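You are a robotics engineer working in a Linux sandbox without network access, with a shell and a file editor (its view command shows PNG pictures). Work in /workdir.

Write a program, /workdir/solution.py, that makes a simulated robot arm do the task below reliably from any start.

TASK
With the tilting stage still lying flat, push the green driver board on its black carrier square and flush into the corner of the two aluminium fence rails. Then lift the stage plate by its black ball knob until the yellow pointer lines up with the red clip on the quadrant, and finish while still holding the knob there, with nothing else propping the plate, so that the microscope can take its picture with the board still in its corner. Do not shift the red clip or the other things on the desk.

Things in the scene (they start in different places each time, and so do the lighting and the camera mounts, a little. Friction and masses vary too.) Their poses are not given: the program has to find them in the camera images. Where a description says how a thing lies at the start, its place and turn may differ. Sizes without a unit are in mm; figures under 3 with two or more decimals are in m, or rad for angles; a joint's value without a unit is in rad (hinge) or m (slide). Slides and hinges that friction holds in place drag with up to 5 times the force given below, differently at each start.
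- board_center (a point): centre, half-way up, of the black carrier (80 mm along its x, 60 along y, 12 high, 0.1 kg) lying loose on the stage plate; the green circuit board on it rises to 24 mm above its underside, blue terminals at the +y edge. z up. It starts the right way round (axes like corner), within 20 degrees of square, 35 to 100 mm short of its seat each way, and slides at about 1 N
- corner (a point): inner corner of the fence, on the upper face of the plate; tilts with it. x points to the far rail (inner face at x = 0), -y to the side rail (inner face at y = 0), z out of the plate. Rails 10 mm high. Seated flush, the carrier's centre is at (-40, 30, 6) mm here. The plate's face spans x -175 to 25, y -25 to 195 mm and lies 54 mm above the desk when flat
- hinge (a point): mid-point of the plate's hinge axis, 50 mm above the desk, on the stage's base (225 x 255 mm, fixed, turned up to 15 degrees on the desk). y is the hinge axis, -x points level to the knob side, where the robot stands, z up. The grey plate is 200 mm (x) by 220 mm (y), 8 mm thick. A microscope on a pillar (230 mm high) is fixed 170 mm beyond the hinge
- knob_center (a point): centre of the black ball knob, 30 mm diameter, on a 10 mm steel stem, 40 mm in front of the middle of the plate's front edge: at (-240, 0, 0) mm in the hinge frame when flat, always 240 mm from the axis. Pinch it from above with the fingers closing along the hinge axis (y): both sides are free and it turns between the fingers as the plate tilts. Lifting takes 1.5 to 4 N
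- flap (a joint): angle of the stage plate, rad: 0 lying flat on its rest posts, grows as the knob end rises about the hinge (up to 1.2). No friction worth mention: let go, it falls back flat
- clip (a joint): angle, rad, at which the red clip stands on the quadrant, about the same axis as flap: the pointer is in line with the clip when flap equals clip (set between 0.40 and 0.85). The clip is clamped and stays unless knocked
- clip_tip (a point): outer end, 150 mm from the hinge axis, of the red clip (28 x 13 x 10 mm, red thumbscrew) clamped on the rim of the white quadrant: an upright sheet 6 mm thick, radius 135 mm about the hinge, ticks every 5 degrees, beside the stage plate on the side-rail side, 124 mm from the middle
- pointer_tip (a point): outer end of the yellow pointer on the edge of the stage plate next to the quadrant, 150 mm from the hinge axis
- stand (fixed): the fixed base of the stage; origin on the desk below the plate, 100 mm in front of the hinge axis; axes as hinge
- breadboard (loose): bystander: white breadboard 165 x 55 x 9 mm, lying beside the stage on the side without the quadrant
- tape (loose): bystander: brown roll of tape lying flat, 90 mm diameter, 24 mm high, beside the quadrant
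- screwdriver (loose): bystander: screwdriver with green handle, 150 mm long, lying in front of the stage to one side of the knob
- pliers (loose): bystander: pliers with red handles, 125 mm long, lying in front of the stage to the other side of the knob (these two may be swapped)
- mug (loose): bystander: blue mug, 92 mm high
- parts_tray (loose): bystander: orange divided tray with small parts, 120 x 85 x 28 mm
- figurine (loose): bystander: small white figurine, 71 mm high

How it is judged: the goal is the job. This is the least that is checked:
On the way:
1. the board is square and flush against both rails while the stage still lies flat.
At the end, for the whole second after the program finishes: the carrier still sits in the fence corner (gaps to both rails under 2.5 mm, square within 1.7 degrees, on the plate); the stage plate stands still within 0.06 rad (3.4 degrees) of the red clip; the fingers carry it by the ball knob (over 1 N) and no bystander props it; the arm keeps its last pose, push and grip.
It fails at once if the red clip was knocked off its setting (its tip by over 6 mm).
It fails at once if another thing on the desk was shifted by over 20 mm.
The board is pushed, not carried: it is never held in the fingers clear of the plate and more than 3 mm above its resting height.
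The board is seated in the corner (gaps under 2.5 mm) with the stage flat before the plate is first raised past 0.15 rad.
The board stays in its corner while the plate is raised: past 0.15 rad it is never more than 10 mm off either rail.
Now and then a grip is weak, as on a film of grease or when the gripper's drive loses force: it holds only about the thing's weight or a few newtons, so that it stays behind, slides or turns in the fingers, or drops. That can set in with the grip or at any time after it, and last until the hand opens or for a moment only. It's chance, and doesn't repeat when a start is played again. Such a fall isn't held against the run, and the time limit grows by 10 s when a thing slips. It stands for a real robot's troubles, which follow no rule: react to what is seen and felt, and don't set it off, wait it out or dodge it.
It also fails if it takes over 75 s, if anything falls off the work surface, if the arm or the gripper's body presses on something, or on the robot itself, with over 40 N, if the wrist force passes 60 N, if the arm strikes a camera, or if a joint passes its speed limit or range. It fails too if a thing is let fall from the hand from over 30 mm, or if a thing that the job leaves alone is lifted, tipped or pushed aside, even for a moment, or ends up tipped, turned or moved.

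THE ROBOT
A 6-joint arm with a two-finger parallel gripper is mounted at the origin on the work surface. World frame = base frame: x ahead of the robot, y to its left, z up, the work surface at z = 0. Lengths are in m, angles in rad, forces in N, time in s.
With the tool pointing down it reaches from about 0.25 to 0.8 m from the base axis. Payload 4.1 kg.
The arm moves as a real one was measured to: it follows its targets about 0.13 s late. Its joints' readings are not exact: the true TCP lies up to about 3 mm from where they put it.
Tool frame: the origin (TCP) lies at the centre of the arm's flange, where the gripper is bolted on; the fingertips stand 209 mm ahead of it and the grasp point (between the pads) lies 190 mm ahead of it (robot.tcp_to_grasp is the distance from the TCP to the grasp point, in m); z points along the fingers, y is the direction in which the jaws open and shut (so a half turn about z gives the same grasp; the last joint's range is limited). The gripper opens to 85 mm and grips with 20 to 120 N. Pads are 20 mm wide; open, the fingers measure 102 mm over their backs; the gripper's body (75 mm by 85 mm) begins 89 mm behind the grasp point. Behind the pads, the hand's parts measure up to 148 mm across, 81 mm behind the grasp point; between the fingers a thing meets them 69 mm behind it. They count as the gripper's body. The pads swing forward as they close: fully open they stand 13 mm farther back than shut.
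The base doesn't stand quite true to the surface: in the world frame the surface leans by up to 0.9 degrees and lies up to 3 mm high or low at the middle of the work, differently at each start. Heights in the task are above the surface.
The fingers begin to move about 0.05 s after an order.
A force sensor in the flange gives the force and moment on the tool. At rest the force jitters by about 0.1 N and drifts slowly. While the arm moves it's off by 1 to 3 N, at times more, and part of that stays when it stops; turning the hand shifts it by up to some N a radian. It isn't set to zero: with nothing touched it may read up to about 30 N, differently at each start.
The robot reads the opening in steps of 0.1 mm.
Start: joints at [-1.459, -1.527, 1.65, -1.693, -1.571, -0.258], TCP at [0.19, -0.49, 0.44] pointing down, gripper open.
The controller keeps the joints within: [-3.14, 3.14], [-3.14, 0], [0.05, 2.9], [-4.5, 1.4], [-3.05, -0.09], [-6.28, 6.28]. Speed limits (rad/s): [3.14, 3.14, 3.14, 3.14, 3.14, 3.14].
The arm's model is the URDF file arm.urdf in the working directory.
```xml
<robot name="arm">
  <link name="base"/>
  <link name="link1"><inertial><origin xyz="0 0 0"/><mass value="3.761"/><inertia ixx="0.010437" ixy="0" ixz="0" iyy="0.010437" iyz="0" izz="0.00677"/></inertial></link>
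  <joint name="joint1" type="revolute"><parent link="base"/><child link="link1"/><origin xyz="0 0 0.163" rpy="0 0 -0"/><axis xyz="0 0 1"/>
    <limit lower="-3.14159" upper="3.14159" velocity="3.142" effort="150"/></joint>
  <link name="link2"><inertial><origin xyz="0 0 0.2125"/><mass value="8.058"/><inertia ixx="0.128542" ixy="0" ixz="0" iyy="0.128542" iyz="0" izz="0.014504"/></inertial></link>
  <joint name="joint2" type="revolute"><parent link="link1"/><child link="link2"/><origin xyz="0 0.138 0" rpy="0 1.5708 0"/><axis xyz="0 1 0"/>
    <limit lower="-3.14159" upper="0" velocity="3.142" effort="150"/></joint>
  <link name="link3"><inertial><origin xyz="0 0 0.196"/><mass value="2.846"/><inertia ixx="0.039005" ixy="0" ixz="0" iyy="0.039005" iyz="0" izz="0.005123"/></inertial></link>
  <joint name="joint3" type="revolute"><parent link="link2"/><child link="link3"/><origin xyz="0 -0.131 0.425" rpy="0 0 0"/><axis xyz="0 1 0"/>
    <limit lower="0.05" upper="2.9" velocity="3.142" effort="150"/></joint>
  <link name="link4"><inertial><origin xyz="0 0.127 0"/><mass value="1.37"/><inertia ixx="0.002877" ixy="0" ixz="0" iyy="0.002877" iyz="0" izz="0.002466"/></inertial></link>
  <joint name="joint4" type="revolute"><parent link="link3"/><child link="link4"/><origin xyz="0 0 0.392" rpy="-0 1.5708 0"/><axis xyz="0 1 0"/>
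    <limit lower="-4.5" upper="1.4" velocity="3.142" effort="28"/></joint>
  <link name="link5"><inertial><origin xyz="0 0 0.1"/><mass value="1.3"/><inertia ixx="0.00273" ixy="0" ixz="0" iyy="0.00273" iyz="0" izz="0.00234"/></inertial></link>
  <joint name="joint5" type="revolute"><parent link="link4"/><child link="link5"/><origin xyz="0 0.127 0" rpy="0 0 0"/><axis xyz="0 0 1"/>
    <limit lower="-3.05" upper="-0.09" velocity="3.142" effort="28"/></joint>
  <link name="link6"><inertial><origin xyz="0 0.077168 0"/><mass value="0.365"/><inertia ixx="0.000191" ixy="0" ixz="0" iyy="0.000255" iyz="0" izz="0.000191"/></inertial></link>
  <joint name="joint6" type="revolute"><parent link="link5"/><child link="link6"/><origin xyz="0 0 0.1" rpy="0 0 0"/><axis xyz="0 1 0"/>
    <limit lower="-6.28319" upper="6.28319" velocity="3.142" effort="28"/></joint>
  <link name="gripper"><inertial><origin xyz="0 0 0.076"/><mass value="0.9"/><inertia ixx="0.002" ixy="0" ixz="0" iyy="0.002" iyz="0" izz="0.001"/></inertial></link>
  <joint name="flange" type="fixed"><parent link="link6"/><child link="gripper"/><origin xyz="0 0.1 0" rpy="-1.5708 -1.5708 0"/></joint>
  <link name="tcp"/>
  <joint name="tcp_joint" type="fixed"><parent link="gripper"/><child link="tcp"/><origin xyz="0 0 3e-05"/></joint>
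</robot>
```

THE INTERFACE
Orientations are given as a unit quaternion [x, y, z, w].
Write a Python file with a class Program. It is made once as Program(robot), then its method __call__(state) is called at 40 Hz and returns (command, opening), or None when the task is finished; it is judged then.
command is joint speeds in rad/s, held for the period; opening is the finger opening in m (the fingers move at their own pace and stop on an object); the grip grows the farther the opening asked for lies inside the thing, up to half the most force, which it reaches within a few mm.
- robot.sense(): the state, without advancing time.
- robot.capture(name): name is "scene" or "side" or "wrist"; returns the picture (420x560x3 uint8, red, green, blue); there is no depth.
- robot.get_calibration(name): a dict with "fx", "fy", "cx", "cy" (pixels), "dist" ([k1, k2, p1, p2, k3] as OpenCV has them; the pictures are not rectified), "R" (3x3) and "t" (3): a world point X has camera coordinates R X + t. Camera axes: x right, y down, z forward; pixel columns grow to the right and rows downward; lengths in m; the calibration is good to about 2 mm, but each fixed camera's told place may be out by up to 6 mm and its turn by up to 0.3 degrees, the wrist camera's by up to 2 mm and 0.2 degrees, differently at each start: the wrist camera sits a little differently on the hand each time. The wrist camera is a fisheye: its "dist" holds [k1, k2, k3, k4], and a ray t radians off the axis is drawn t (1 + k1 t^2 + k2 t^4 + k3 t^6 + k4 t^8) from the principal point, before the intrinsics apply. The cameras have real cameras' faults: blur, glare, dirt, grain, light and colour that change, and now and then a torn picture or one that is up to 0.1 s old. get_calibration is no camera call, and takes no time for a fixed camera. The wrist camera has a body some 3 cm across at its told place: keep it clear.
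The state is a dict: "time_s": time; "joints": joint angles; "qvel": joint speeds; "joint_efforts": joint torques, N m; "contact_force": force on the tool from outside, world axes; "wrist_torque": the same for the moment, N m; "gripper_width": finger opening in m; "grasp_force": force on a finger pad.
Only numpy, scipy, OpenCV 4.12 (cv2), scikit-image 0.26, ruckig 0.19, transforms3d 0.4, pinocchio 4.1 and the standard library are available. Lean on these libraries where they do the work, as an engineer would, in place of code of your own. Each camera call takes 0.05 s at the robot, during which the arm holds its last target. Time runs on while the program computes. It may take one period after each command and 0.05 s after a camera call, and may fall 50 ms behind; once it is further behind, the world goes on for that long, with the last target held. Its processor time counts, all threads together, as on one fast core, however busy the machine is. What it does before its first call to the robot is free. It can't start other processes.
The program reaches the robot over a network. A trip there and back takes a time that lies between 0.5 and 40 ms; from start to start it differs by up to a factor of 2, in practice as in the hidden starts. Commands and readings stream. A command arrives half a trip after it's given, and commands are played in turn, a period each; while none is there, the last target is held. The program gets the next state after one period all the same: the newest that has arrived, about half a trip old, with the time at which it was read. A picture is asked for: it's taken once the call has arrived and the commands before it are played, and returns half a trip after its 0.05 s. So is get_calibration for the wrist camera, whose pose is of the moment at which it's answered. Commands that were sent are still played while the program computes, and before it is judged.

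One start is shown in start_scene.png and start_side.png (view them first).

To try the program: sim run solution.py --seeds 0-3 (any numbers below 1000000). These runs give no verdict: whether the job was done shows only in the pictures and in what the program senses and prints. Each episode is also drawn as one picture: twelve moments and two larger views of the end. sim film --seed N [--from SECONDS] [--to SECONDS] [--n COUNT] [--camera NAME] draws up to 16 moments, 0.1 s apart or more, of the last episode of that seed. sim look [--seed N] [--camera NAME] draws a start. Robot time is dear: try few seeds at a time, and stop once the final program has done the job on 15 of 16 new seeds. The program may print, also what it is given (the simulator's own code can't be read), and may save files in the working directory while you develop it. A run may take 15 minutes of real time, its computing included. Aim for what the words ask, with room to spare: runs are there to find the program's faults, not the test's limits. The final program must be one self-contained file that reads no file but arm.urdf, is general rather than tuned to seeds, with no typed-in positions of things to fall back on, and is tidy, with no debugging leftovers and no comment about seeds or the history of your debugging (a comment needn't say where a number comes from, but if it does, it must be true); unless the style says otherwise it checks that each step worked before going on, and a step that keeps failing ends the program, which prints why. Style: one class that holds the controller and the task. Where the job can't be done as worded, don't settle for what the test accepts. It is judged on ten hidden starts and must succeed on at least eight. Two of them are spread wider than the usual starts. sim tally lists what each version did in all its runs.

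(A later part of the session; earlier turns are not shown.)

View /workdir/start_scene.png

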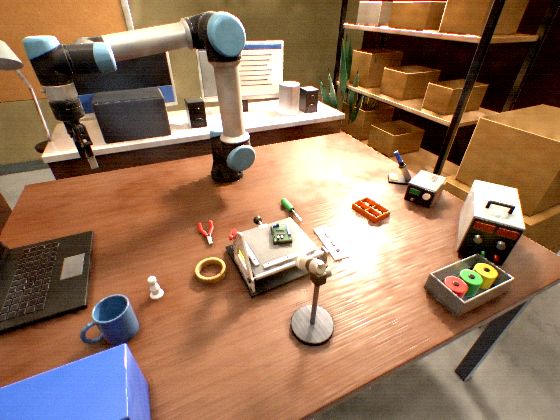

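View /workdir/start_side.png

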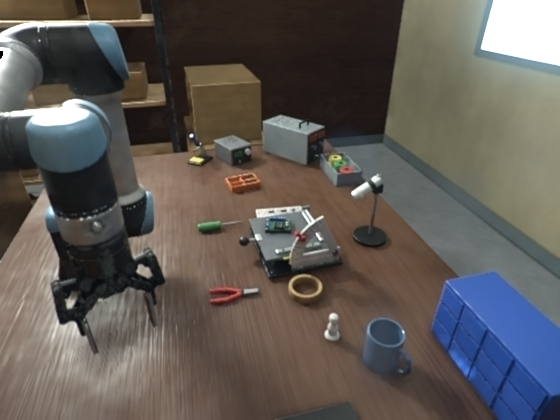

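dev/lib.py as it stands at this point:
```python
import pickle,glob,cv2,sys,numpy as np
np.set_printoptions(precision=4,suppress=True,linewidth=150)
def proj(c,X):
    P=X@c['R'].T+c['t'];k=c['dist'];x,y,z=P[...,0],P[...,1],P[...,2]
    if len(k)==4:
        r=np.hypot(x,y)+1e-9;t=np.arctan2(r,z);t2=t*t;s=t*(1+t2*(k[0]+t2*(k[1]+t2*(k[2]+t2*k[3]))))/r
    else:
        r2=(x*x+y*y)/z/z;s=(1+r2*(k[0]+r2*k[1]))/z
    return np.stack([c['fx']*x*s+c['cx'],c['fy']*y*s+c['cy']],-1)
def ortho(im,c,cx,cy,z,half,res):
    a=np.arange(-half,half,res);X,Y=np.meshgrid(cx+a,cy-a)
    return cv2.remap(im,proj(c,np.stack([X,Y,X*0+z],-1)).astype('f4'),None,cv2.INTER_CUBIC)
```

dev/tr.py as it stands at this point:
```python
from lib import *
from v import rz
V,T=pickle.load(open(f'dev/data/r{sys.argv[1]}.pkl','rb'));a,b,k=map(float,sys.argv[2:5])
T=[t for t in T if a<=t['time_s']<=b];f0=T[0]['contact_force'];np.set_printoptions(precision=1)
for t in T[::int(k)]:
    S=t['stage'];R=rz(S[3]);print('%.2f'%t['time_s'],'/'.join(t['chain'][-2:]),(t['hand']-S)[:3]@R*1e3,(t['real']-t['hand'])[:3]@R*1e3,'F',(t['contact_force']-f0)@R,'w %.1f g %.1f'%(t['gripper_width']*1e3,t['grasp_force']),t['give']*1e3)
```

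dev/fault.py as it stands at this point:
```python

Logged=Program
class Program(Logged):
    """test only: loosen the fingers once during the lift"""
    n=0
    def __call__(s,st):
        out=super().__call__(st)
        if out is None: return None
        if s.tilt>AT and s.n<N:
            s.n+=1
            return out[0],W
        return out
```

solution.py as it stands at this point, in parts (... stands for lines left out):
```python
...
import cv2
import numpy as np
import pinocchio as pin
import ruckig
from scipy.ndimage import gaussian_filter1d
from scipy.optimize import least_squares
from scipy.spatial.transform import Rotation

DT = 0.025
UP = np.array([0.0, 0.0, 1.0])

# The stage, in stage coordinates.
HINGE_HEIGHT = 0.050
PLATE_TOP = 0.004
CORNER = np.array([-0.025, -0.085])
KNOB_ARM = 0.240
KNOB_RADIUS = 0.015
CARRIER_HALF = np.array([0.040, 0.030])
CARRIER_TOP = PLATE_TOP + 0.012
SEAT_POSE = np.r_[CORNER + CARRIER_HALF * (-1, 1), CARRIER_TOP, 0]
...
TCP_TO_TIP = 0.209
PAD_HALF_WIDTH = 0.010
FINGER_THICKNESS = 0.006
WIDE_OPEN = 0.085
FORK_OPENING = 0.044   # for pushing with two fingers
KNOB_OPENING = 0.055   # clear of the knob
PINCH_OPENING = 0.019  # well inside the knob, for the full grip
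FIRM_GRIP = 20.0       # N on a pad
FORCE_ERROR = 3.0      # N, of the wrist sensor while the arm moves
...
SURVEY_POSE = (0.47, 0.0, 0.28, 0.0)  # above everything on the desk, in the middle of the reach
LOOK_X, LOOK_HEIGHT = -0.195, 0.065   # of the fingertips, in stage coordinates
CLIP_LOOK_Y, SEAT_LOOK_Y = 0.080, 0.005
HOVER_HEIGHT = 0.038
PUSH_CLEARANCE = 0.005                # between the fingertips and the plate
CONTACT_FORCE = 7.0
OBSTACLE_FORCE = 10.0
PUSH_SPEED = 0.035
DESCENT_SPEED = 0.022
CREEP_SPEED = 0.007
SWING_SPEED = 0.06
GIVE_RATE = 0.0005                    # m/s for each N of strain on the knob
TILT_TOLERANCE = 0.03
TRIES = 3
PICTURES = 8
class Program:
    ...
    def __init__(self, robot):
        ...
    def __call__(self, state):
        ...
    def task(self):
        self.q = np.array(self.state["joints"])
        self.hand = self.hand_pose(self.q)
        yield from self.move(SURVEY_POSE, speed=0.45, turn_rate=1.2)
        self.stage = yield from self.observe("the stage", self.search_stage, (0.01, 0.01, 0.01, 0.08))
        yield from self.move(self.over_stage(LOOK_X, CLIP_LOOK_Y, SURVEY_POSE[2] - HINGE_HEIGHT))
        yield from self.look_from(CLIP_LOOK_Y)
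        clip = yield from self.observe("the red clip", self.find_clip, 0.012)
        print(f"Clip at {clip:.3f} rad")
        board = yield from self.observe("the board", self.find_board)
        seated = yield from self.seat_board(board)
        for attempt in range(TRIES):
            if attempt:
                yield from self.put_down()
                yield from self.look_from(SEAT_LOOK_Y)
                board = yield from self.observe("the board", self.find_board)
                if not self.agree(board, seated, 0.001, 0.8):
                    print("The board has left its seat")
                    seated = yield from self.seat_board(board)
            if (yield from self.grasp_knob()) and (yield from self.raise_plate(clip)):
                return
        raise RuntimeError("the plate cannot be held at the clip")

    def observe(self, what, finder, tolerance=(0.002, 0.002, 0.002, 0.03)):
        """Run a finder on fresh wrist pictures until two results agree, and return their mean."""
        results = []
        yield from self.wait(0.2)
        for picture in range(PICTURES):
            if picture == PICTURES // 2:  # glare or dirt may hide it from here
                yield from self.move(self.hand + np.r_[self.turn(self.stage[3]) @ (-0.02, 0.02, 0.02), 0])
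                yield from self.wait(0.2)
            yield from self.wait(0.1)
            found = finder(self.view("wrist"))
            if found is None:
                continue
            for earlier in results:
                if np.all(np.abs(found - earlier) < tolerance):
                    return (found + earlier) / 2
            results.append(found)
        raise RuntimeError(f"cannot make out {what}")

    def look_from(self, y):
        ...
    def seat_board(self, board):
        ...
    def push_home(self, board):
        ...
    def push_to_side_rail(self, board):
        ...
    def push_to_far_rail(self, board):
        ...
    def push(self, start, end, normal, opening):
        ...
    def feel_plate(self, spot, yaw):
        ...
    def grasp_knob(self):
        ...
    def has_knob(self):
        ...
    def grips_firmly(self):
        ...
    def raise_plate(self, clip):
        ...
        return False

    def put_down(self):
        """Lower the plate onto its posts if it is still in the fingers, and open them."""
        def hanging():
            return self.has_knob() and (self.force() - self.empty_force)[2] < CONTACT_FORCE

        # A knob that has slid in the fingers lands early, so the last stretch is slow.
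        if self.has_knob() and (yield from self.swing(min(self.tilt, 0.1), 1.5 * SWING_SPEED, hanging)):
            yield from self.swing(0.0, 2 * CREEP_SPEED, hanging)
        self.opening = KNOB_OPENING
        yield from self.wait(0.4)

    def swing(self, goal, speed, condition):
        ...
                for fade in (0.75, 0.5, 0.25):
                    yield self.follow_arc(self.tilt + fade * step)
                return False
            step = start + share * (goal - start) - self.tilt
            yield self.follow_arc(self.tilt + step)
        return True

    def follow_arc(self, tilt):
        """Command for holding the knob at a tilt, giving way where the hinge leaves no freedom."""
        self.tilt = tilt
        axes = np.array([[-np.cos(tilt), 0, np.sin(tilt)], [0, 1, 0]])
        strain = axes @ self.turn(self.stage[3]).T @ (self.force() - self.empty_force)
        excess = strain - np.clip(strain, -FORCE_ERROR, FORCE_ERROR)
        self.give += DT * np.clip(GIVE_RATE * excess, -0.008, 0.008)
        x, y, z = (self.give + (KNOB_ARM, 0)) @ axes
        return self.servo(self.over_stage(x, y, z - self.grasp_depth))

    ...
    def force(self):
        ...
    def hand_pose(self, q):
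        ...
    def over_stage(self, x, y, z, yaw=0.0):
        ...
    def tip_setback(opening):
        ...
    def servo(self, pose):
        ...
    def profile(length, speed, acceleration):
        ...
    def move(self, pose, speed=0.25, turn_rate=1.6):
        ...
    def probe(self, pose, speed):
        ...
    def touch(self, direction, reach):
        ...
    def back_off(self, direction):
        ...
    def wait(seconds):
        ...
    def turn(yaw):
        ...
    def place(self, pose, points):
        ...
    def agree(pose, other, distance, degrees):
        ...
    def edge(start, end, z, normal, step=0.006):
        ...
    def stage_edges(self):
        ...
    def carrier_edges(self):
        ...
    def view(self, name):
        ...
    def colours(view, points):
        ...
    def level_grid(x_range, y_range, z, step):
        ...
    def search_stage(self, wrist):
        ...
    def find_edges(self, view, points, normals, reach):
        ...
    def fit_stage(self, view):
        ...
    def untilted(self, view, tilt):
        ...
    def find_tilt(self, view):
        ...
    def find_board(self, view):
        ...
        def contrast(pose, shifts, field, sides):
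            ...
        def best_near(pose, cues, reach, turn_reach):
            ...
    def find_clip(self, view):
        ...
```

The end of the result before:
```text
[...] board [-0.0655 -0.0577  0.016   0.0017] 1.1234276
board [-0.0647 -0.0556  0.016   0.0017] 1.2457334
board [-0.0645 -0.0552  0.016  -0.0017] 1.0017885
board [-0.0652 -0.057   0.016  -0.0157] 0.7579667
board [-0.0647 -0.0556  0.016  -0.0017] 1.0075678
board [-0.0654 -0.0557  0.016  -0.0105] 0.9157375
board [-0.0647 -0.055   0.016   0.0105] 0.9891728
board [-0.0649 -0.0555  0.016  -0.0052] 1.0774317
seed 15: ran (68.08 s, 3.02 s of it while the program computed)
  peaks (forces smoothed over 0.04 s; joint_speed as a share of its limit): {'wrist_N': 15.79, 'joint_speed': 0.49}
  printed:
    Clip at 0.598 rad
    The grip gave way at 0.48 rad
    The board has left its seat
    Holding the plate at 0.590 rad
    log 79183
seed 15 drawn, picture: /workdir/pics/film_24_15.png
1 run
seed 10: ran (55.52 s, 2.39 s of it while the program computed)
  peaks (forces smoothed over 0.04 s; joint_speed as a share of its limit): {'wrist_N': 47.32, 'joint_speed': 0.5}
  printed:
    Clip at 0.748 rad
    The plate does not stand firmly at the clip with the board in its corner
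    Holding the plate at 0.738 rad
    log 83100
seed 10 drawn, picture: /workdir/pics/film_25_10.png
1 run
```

```bash
cd /workdir; cat > dev/m.py <<'E'
from lib import *
sys.path.insert(0,'.');import solution as S
P=S.Program(type("R",(),dict(tcp_to_grasp=.19)))
V,T=pickle.load(open('dev/data/r83100.pkl','rb'))
F=np.array([t['contact_force'] for t in T]);F=np.linalg.norm(F-np.median(F,0),axis=1);k=F.argmax();print(T[k]['time_s'],T[k]['chain'])
import os;os.system(f"python3 dev/tr.py 83100 {T[k]['time_s']-1.6} {T[k]['time_s']+.6} 3")
V,T=pickle.load(open('dev/data/r79183.pkl','rb'))
for v in V[12:]:
    if v['chain'][-1]=='observe' and 'look_from' not in v['chain']:
        P.stage=v['stage'];print(round(v['time'],1),v['chain'],P.find_board(dict(v,image=v['image'].astype('f4'))))
E
python3 dev/m.py
```

```text
41.72 put_down/swing [-239.8   -2.3    8.1] [ 1.6 -0.3  8.3] F [0. 0. 0.] w 24.6 g 59.8 [ 1.5 -2.3]
41.79 put_down/swing [-239.9   -2.3    5.9] [ 1.3 -0.2  6.5] F [-1.1  0.3  0.1] w 24.6 g 59.8 [ 1.4 -2.3]
41.87 put_down/swing [-240.    -2.3    4.5] [ 1.  -0.2  4.8] F [-1.5  0.5  0.5] w 24.6 g 59.8 [ 1.2 -2.3]
41.94 put_down/swing [-239.9   -2.3    3.9] [ 0.8 -0.2  3. ] F [-2.  -0.1  0.9] w 24.6 g 59.8 [ 1.1 -2.3]
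42.02 put_down/swing [-239.8   -2.3    3.8] [ 0.6 -0.2  1.5] F [-2.5  0.2  1.2] w 24.6 g 59.8 [ 1.  -2.3]
42.09 put_down/swing [-239.7   -2.3    3.7] [ 0.5 -0.2  0.8] F [-3.4 -0.1  1.3] w 24.6 g 59.8 [ 0.9 -2.3]
42.17 put_down/swing [-239.7   -2.3    3.2] [ 0.5 -0.2  1.1] F [-4.4 -0.2  1.6] w 24.6 g 59.8 [ 0.9 -2.3]
42.24 put_down/swing [-239.8   -2.3    2.2] [ 0.6 -0.2  1.7] F [-5.   0.3  1.3] w 24.6 g 59.8 [ 0.9 -2.3]
42.32 put_down/swing [-239.9   -2.3    1.1] [ 0.6 -0.2  2.2] F [-4.4 -0.1  1.7] w 24.6 g 59.8 [ 0.9 -2.3]
42.39 put_down/swing [-240.    -2.3    0.1] [ 0.6 -0.2  2.4] F [-5.2  0.2  1.5] w 24.6 g 59.8 [ 0.9 -2.3]
42.47 put_down/swing [-240.1   -2.3   -0.9] [ 0.6 -0.2  2.4] F [-4.7  0.5  1.2] w 24.6 g 59.8 [ 0.8 -2.3]
42.54 put_down/swing [-240.1   -2.3   -2. ] [ 0.6 -0.2  2.5] F [-4.2  0.2  1.9] w 24.6 g 59.8 [ 0.8 -2.3]
42.62 put_down/swing [-240.2   -2.3   -3. ] [ 0.6 -0.2  2.5] F [-4.3  0.4  1.4] w 24.6 g 59.8 [ 0.8 -2.3]
42.69 put_down/swing [-240.2   -2.3   -4.1] [ 0.6 -0.2  2.5] F [-4.5  0.4  1.1] w 24.6 g 59.8 [ 0.8 -2.3]
42.77 put_down/swing [-240.3   -2.3   -5.1] [ 0.6 -0.2  2.5] F [-4.3 -0.1  1.6] w 24.6 g 59.8 [ 0.8 -2.3]
42.84 put_down/swing [-240.3   -2.3   -6.1] [ 0.6 -0.2  2.5] F [-3.7  0.1  1.6] w 24.6 g 59.8 [ 0.7 -2.3]
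42.92 put_down/swing [-240.3   -2.3   -7.2] [ 0.6 -0.2  2.5] F [-4.3  0.2  1.5] w 24.6 g 59.8 [ 0.7 -2.3]
42.99 put_down/swing [-240.4   -2.3   -8.2] [ 0.6 -0.2  2.5] F [-4.4  0.7  2.1] w 24.6 g 59.8 [ 0.7 -2.3]
43.07 put_down/swing [-240.4   -2.3   -9.3] [ 0.6 -0.2  2.5] F [-4.6  0.3  1.7] w 24.6 g 59.8 [ 0.6 -2.3]
43.14 put_down/swing [-240.4   -2.3  -10.3] [ 0.6 -0.2  2.5] F [-4.   0.7  1.4] w 24.6 g 59.8 [ 0.6 -2.3]
43.22 put_down/swing [-240.5   -2.3  -11.1] [ 0.8 -0.2  2.5] F [-15.9   2.1  26.5] w 24.6 g 61.9 [ 0.7 -2.3]
43.29 put_down/wait [-240.6   -2.3  -11.2] [ 1.  -0.3  2.3] F [-26.5   3.   47.9] w 24.7 g 63.8 [ 0.8 -2.3]
43.37 put_down/wait [-240.6   -2.3  -11.2] [ 1.  -0.2  1.9] F [-8.2  1.3 10.5] w 29.5 g 4.4 [ 0.8 -2.3]
43.44 put_down/wait [-240.6   -2.3  -11.2] [ 0.1 -0.   0.4] F [-8.3  2.   2.4] w 40.6 g 0.0 [ 0.8 -2.3]
43.52 put_down/wait [-240.6   -2.3  -11.2] [0.  0.  0.1] F [-8.   2.1  2.7] w 51.8 g 0.0 [ 0.8 -2.3]
43.59 put_down/wait [-240.6   -2.3  -11.2] [0. 0. 0.] F [-8.1  1.7  2.7] w 55.0 g 0.0 [ 0.8 -2.3]
43.67 put_down/wait [-240.6   -2.3  -11.2] [-0.  0. -0.] F [-8.   1.8  2.6] w 55.0 g 0.0 [ 0.8 -2.3]
43.74 look_from/move [-240.1   -2.2  -10.4] [-0.5 -0.1 -0.8] F [-8.   1.8  2.5] w 55.0 g 0.0 [ 0.8 -2.3]
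43.82 look_from/move [-238.1   -1.9   -7.1] [-2.5 -0.3 -4. ] F [-8.3  1.8  2.2] w 55.0 g 0.0 [ 0.8 -2.3]
43.89 look_from/move [-234.1   -1.2   -0.4] [-5.8 -0.9 -9.4] F [-8.6  1.8  1.6] w 55.0 g 0.0 [ 0.8 -2.3]
43.3167 ['task', 'put_down', 'wait']
```

```bash
cd /workdir; python3 - <<'E'
s=open('solution.py').read()
a=s.index('        # A knob that has slid');b=s.index('    def follow_arc')
s=s[:a]+'''        # A knob that has slid along the pads lands early, so the last stretch is slow.
        earliest = min(self.tilt, (self.grasp_depth + 0.002) / KNOB_ARM)
        if self.has_knob() and (yield from self.swing(earliest, 1.5 * SWING_SPEED, hanging)):
            yield from self.wait(0.1)
            yield from self.swing(0.0, CREEP_SPEED, hanging)
            yield self.follow_arc(self.tilt + CREEP_SPEED * ARM_LAG / KNOB_ARM)
        self.opening = KNOB_OPENING
        yield from self.wait(0.4)

    def swing(self, goal, speed, condition):
        """Carry the knob round the hinge. Stops and returns False as soon as the condition fails."""
        start = self.tilt
        for share in self.profile(KNOB_ARM * abs(goal - start), speed, 0.15):
            if not condition():
                return False
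            yield self.follow_arc(start + share * (goal - start))
        return True

'''+s[b:]
s=s.replace("self.swing(earliest, 1.5 * SWING_SPEED, hanging)","self.swing(earliest, 1.5 * SWING_SPEED, self.has_knob)")
s=s.replace("DT = 0.025\n","DT = 0.025\nARM_LAG = 0.16  # s by which the readings trail the commands\n")
open('solution.py','w').write(s)
t=open('dev/f2.py').read()
open('dev/f2.py','w').write(s+open('dev/tail.py').read()+t[t.index('\nLogged=Program'):])
E
sed -i "s/v\['chain'\]\[-1\]=='observe'/'observe' in v['chain']/;/os.system/d" dev/m.py
sim run dev/f2.py --seeds 10; python3 dev/m.py
```

```text
seed 10: ran (55.98 s, 2.33 s of it while the program computed)
  peaks (forces smoothed over 0.04 s; joint_speed as a share of its limit): {'wrist_N': 17.97, 'joint_speed': 0.5}
  printed:
    Clip at 0.749 rad
    The plate does not stand firmly at the clip with the board in its corner
    Holding the plate at 0.739 rad
    log 83100
seed 10 drawn, picture: /workdir/pics/film_26_10.png
1 run
34.1833 ['task', 'grasp_knob', 'grasp_knob']
17.3 ['task', 'seat_board', 'push_home', 'observe', 'wait'] [-0.107 -0.057  0.016  0.   ]
17.6 ['task', 'seat_board', 'push_home', 'observe', 'wait'] [-0.107 -0.057  0.016  0.   ]
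31.2 ['task', 'seat_board', 'observe', 'wait'] [-0.0655 -0.0576  0.016   0.0035]
31.6 ['task', 'seat_board', 'observe', 'wait'] [-0.0655 -0.0576  0.016   0.0035]
39.6 ['task', 'observe', 'wait'] [-0.0654 -0.057   0.016  -0.0192]
39.9 ['task', 'observe', 'wait'] [-0.0654 -0.057   0.016  -0.0192]
46.2 ['task', 'seat_board', 'push_home', 'observe', 'wait'] [-0.064 -0.057  0.016  0.   ]
46.6 ['task', 'seat_board', 'push_home', 'observe', 'wait'] [-0.064 -0.057  0.016 -0.   ]
58.7 ['task', 'seat_board', 'observe', 'wait'] [-0.0652 -0.057   0.016  -0.0192]
59.0 ['task', 'seat_board', 'observe', 'wait'] [-0.0652 -0.057   0.016  -0.0192]
```

```bash
cd /workdir; sed -i 's/self.agree(board, seated, 0.001, 0.8)/self.agree(board, seated, 0.0012, 1.4)/' solution.py
python3 - <<'E'
s=open('solution.py').read()
a="self.hand + np.r_[self.turn(self.stage[3]) @ (-0.02, 0.02, 0.02), 0]"
assert a in s
open('solution.py','w').write(s.replace(a,"self.hand + (-0.02, 0.02, 0.02, 0)"))
E
grep -n "print" solution.py; sim run solution.py --seeds 100-115
```

```text
88:            print(f"Giving up at {state['time_s']:.1f} s: {reason}")
101:        print(f"Clip at {clip:.3f} rad")
110:                    print("The board has left its seat")
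148:            print("The board is not seated yet")
219:            print("The grip on the knob is not firm")
231:            print(f"The grip gave way at {self.tilt:.2f} rad")
244:                print(f"Holding the plate at {tilt:.3f} rad")
247:        print("The plate does not stand firmly at the clip with the board in its corner")
348:                print("Something is in the way of the fingers")
seed 100: ran (40.65 s, 2.13 s of it while the program computed)
  peaks (forces smoothed over 0.04 s; joint_speed as a share of its limit): {'wrist_N': 21.5, 'joint_speed': 0.49}
  printed:
    Clip at 0.559 rad
    Holding the plate at 0.553 rad
seed 101: ran (41.14 s, 2.22 s of it while the program computed)
  peaks (forces smoothed over 0.04 s; joint_speed as a share of its limit): {'wrist_N': 14.85, 'joint_speed': 0.51}
  printed:
    Clip at 0.445 rad
    Holding the plate at 0.435 rad
seed 102: ran (39.88 s, 2.26 s of it while the program computed)
  peaks (forces smoothed over 0.04 s; joint_speed as a share of its limit): {'wrist_N': 15.98, 'joint_speed': 0.49}
  printed:
    Clip at 0.485 rad
    Holding the plate at 0.479 rad
seed 103: ran (40.33 s, 2.11 s of it while the program computed)
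  peaks (forces smoothed over 0.04 s; joint_speed as a share of its limit): {'wrist_N': 16.03, 'joint_speed': 0.52}
  printed:
    Clip at 0.837 rad
    Holding the plate at 0.825 rad
seed 104: ran (41.3 s, 2.14 s of it while the program computed)
  peaks (forces smoothed over 0.04 s; joint_speed as a share of its limit): {'wrist_N': 16.31, 'joint_speed': 0.5}
  printed:
    Clip at 0.584 rad
    Holding the plate at 0.576 rad
seed 105: ran (39.39 s, 2.27 s of it while the program computed)
  peaks (forces smoothed over 0.04 s; joint_speed as a share of its limit): {'wrist_N': 14.84, 'joint_speed': 0.51}
  printed:
    Clip at 0.479 rad
    Holding the plate at 0.469 rad
seed 106: ran (40.03 s, 2.35 s of it while the program computed)
  peaks (forces smoothed over 0.04 s; joint_speed as a share of its limit): {'wrist_N': 14.63, 'joint_speed': 0.51}
  printed:
    Clip at 0.714 rad
    Holding the plate at 0.702 rad
seed 107: ran (39.79 s, 2.17 s of it while the program computed)
  peaks (forces smoothed over 0.04 s; joint_speed as a share of its limit): {'wrist_N': 15.42, 'joint_speed': 0.51}
  printed:
    Clip at 0.488 rad
    Holding the plate at 0.480 rad
seed 108: ran (40.48 s, 2.27 s of it while the program computed)
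  peaks (forces smoothed over 0.04 s; joint_speed as a share of its limit): {'wrist_N': 16.06, 'joint_speed': 0.51}
  printed:
    Clip at 0.685 rad
    Holding the plate at 0.677 rad
seed 109: ran (38.87 s, 2.03 s of it while the program computed)
  peaks (forces smoothed over 0.04 s; joint_speed as a share of its limit): {'wrist_N': 18.83, 'joint_speed': 0.5}
  printed:
    Clip at 0.496 rad
    Holding the plate at 0.484 rad
seed 110: ran (42.18 s, 2.02 s of it while the program computed)
  peaks (forces smoothed over 0.04 s; joint_speed as a share of its limit): {'wrist_N': 15.61, 'joint_speed': 0.51}
  printed:
    Clip at 0.827 rad
    Holding the plate at 0.813 rad
seed 111: ran (40.36 s, 2.11 s of it while the program computed)
  peaks (forces smoothed over 0.04 s; joint_speed as a share of its limit): {'wrist_N': 14.36, 'joint_speed': 0.54}
  printed:
    Clip at 0.754 rad
    Holding the plate at 0.736 rad
seed 112: ran (41.63 s, 2.02 s of it while the program computed)
  peaks (forces smoothed over 0.04 s; joint_speed as a share of its limit): {'wrist_N': 18.78, 'joint_speed': 0.49}
  printed:
    Clip at 0.825 rad
    Holding the plate at 0.811 rad
seed 113: ran (41.19 s, 2.12 s of it while the program computed)
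  peaks (forces smoothed over 0.04 s; joint_speed as a share of its limit): {'wrist_N': 14.97, 'joint_speed': 0.52}
  printed:
    Clip at 0.536 rad
    Holding the plate at 0.530 rad
seed 114: ran (40.97 s, 1.94 s of it while the program computed)
  peaks (forces smoothed over 0.04 s; joint_speed as a share of its limit): {'wrist_N': 16.94, 'joint_speed': 0.51}
  printed:
    Clip at 0.766 rad
    Holding the plate at 0.752 rad
seed 115: ran (40.5 s, 2.02 s of it while the program computed)
  peaks (forces smoothed over 0.04 s; joint_speed as a share of its limit): {'wrist_N': 17.62, 'joint_speed': 0.51}
  printed:
    Clip at 0.653 rad
    Holding the plate at 0.645 rad
seed 100 drawn, picture: /workdir/pics/film_42_100.png
seed 101 drawn, picture: /workdir/pics/film_42_101.png
seed 102 drawn, picture: /workdir/pics/film_42_102.png
seed 103 drawn, picture: /workdir/pics/film_42_103.png
seed 104 drawn, picture: /workdir/pics/film_42_104.png
seed 105 drawn, picture: /workdir/pics/film_42_105.png
seed 106 drawn, picture: /workdir/pics/film_42_106.png
seed 107 drawn, picture: /workdir/pics/film_42_107.png
seed 108 drawn, picture: /workdir/pics/film_42_108.png
seed 109 drawn, picture: /workdir/pics/film_42_109.png
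seed 110 drawn, picture: /workdir/pics/film_42_110.png
seed 111 drawn, picture: /workdir/pics/film_42_111.png
seed 112 drawn, picture: /workdir/pics/film_42_112.png
seed 113 drawn, picture: /workdir/pics/film_42_113.png
seed 114 drawn, picture: /workdir/pics/film_42_114.png
seed 115 drawn, picture: /workdir/pics/film_42_115.png
16 run
```

```bash
cd /workdir; python3 - <<'E'
import cv2,numpy as np
F=[cv2.imread(f'pics/film_42_{n}.png') for n in range(100,116)]
g=lambda t:np.vstack([np.hstack(t[i:i+4]) for i in range(0,16,4)])
cv2.imwrite('dev/z.png',g([cv2.resize(f[795:935,225:385],None,fx=3,fy=3,interpolation=cv2.INTER_CUBIC) for f in F]))
cv2.imwrite('dev/z2.png',g([cv2.resize(cv2.addWeighted(f[60:215,30:290],.5,f[510:665,930:1190],.5,0),None,fx=1.8,fy=1.8,interpolation=cv2.INTER_CUBIC) for f in F]))
E
sim tally
```

View /workdir/dev/z.png

View /workdir/dev/z2.png

```text
version 1, dev/p0.py: 1 runs, on seeds 0; peak wrist force 0 N, highest fall 0 mm, largest shift of a thing to be left alone 0 mm
version 2, dev/p1.py: 4 runs, on seeds 0-3; peak wrist force 3 N, highest fall 0 mm, largest shift of a thing to be left alone 0 mm
version 3, dev/logged.py: 2 runs, on seeds 0-1; peak wrist force 13 N, highest fall 0 mm, largest shift of a thing to be left alone 0 mm
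version 4, dev/logged.py: 4 runs, on seeds 0-3; peak wrist force 61 N, highest fall 0 mm, largest shift of a thing to be left alone 0 mm
version 5, dev/logged.py: 4 runs, on seeds 0-3; peak wrist force 22 N, highest fall 0 mm, largest shift of a thing to be left alone 0 mm
version 6, dev/logged.py: 8 runs, on seeds 10-17; peak wrist force 32 N, highest fall 0 mm, largest shift of a thing to be left alone 0 mm
version 7, dev/f1.py: 1 runs, on seeds 15; peak wrist force 16 N, highest fall 5 mm, largest shift of a thing to be left alone 0 mm
version 8, dev/f2.py: 1 runs, on seeds 10; peak wrist force 47 N, highest fall 0 mm, largest shift of a thing to be left alone 0 mm
version 9, dev/f2.py: 1 runs, on seeds 10; peak wrist force 18 N, highest fall 0 mm, largest shift of a thing to be left alone 0 mm
version 10, solution.py as it stands: 16 runs, on seeds 100-115; peak wrist force 22 N, highest fall 0 mm, largest shift of a thing to be left alone 0 mm
```

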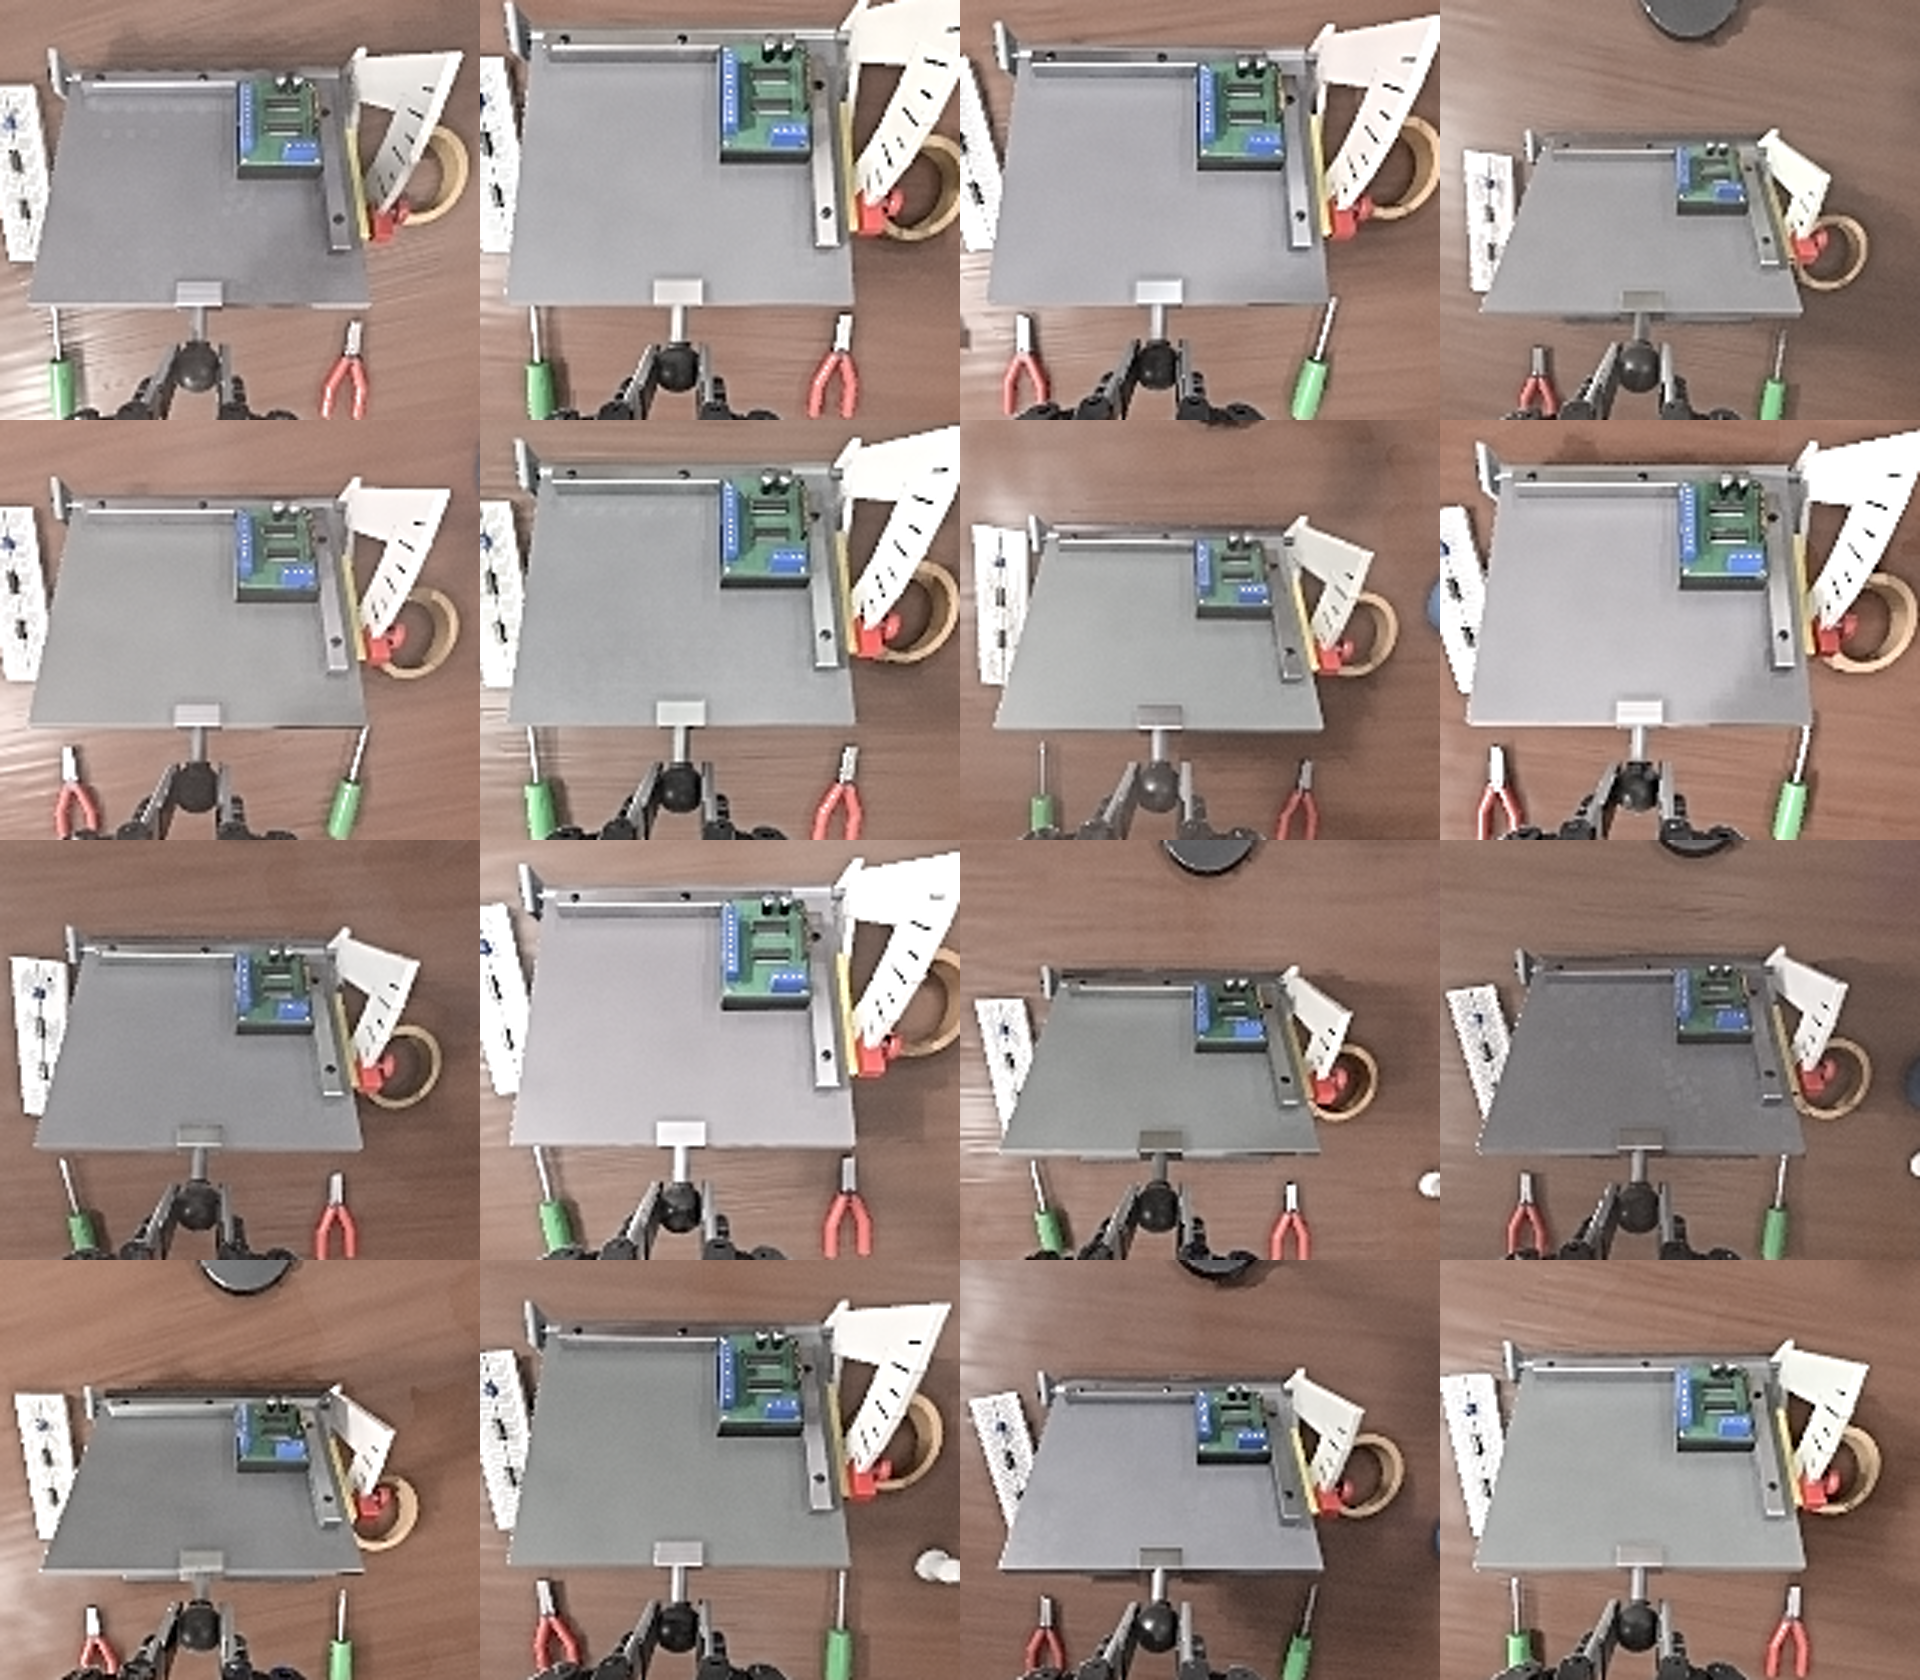

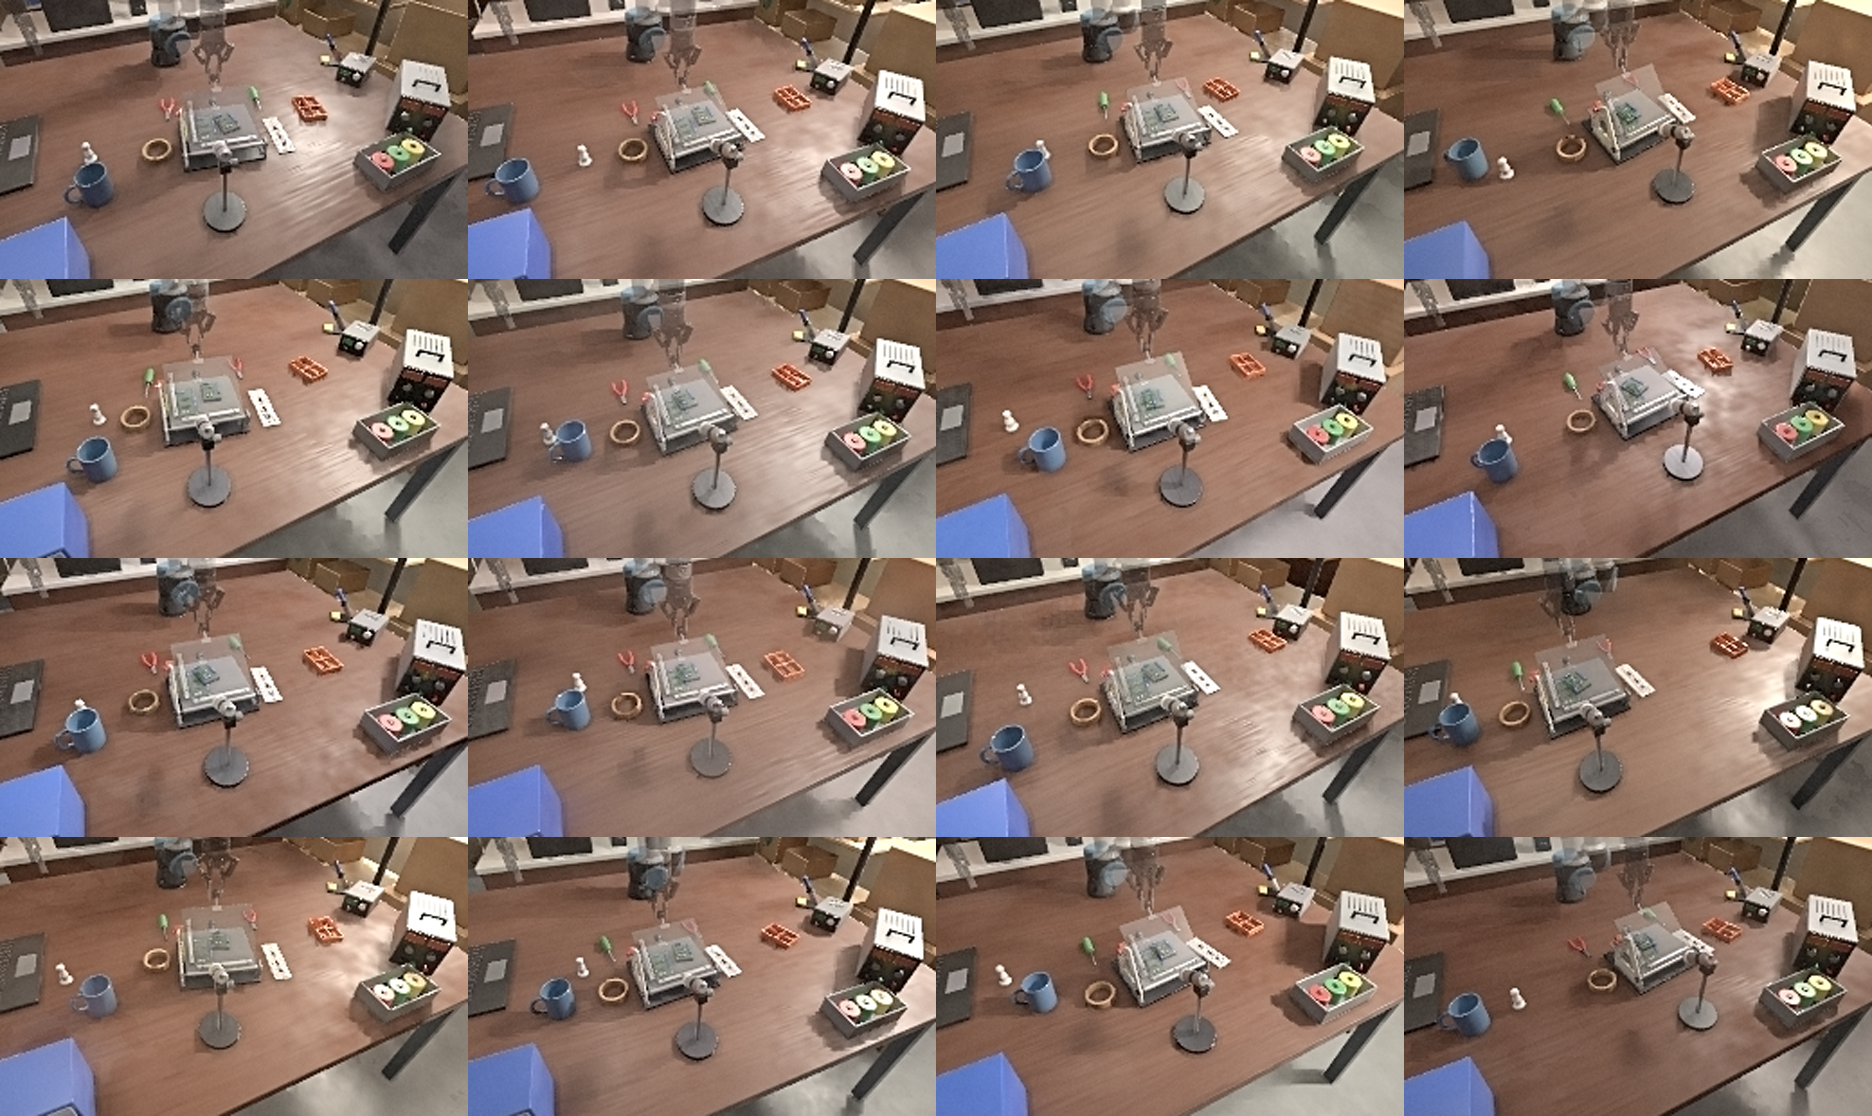

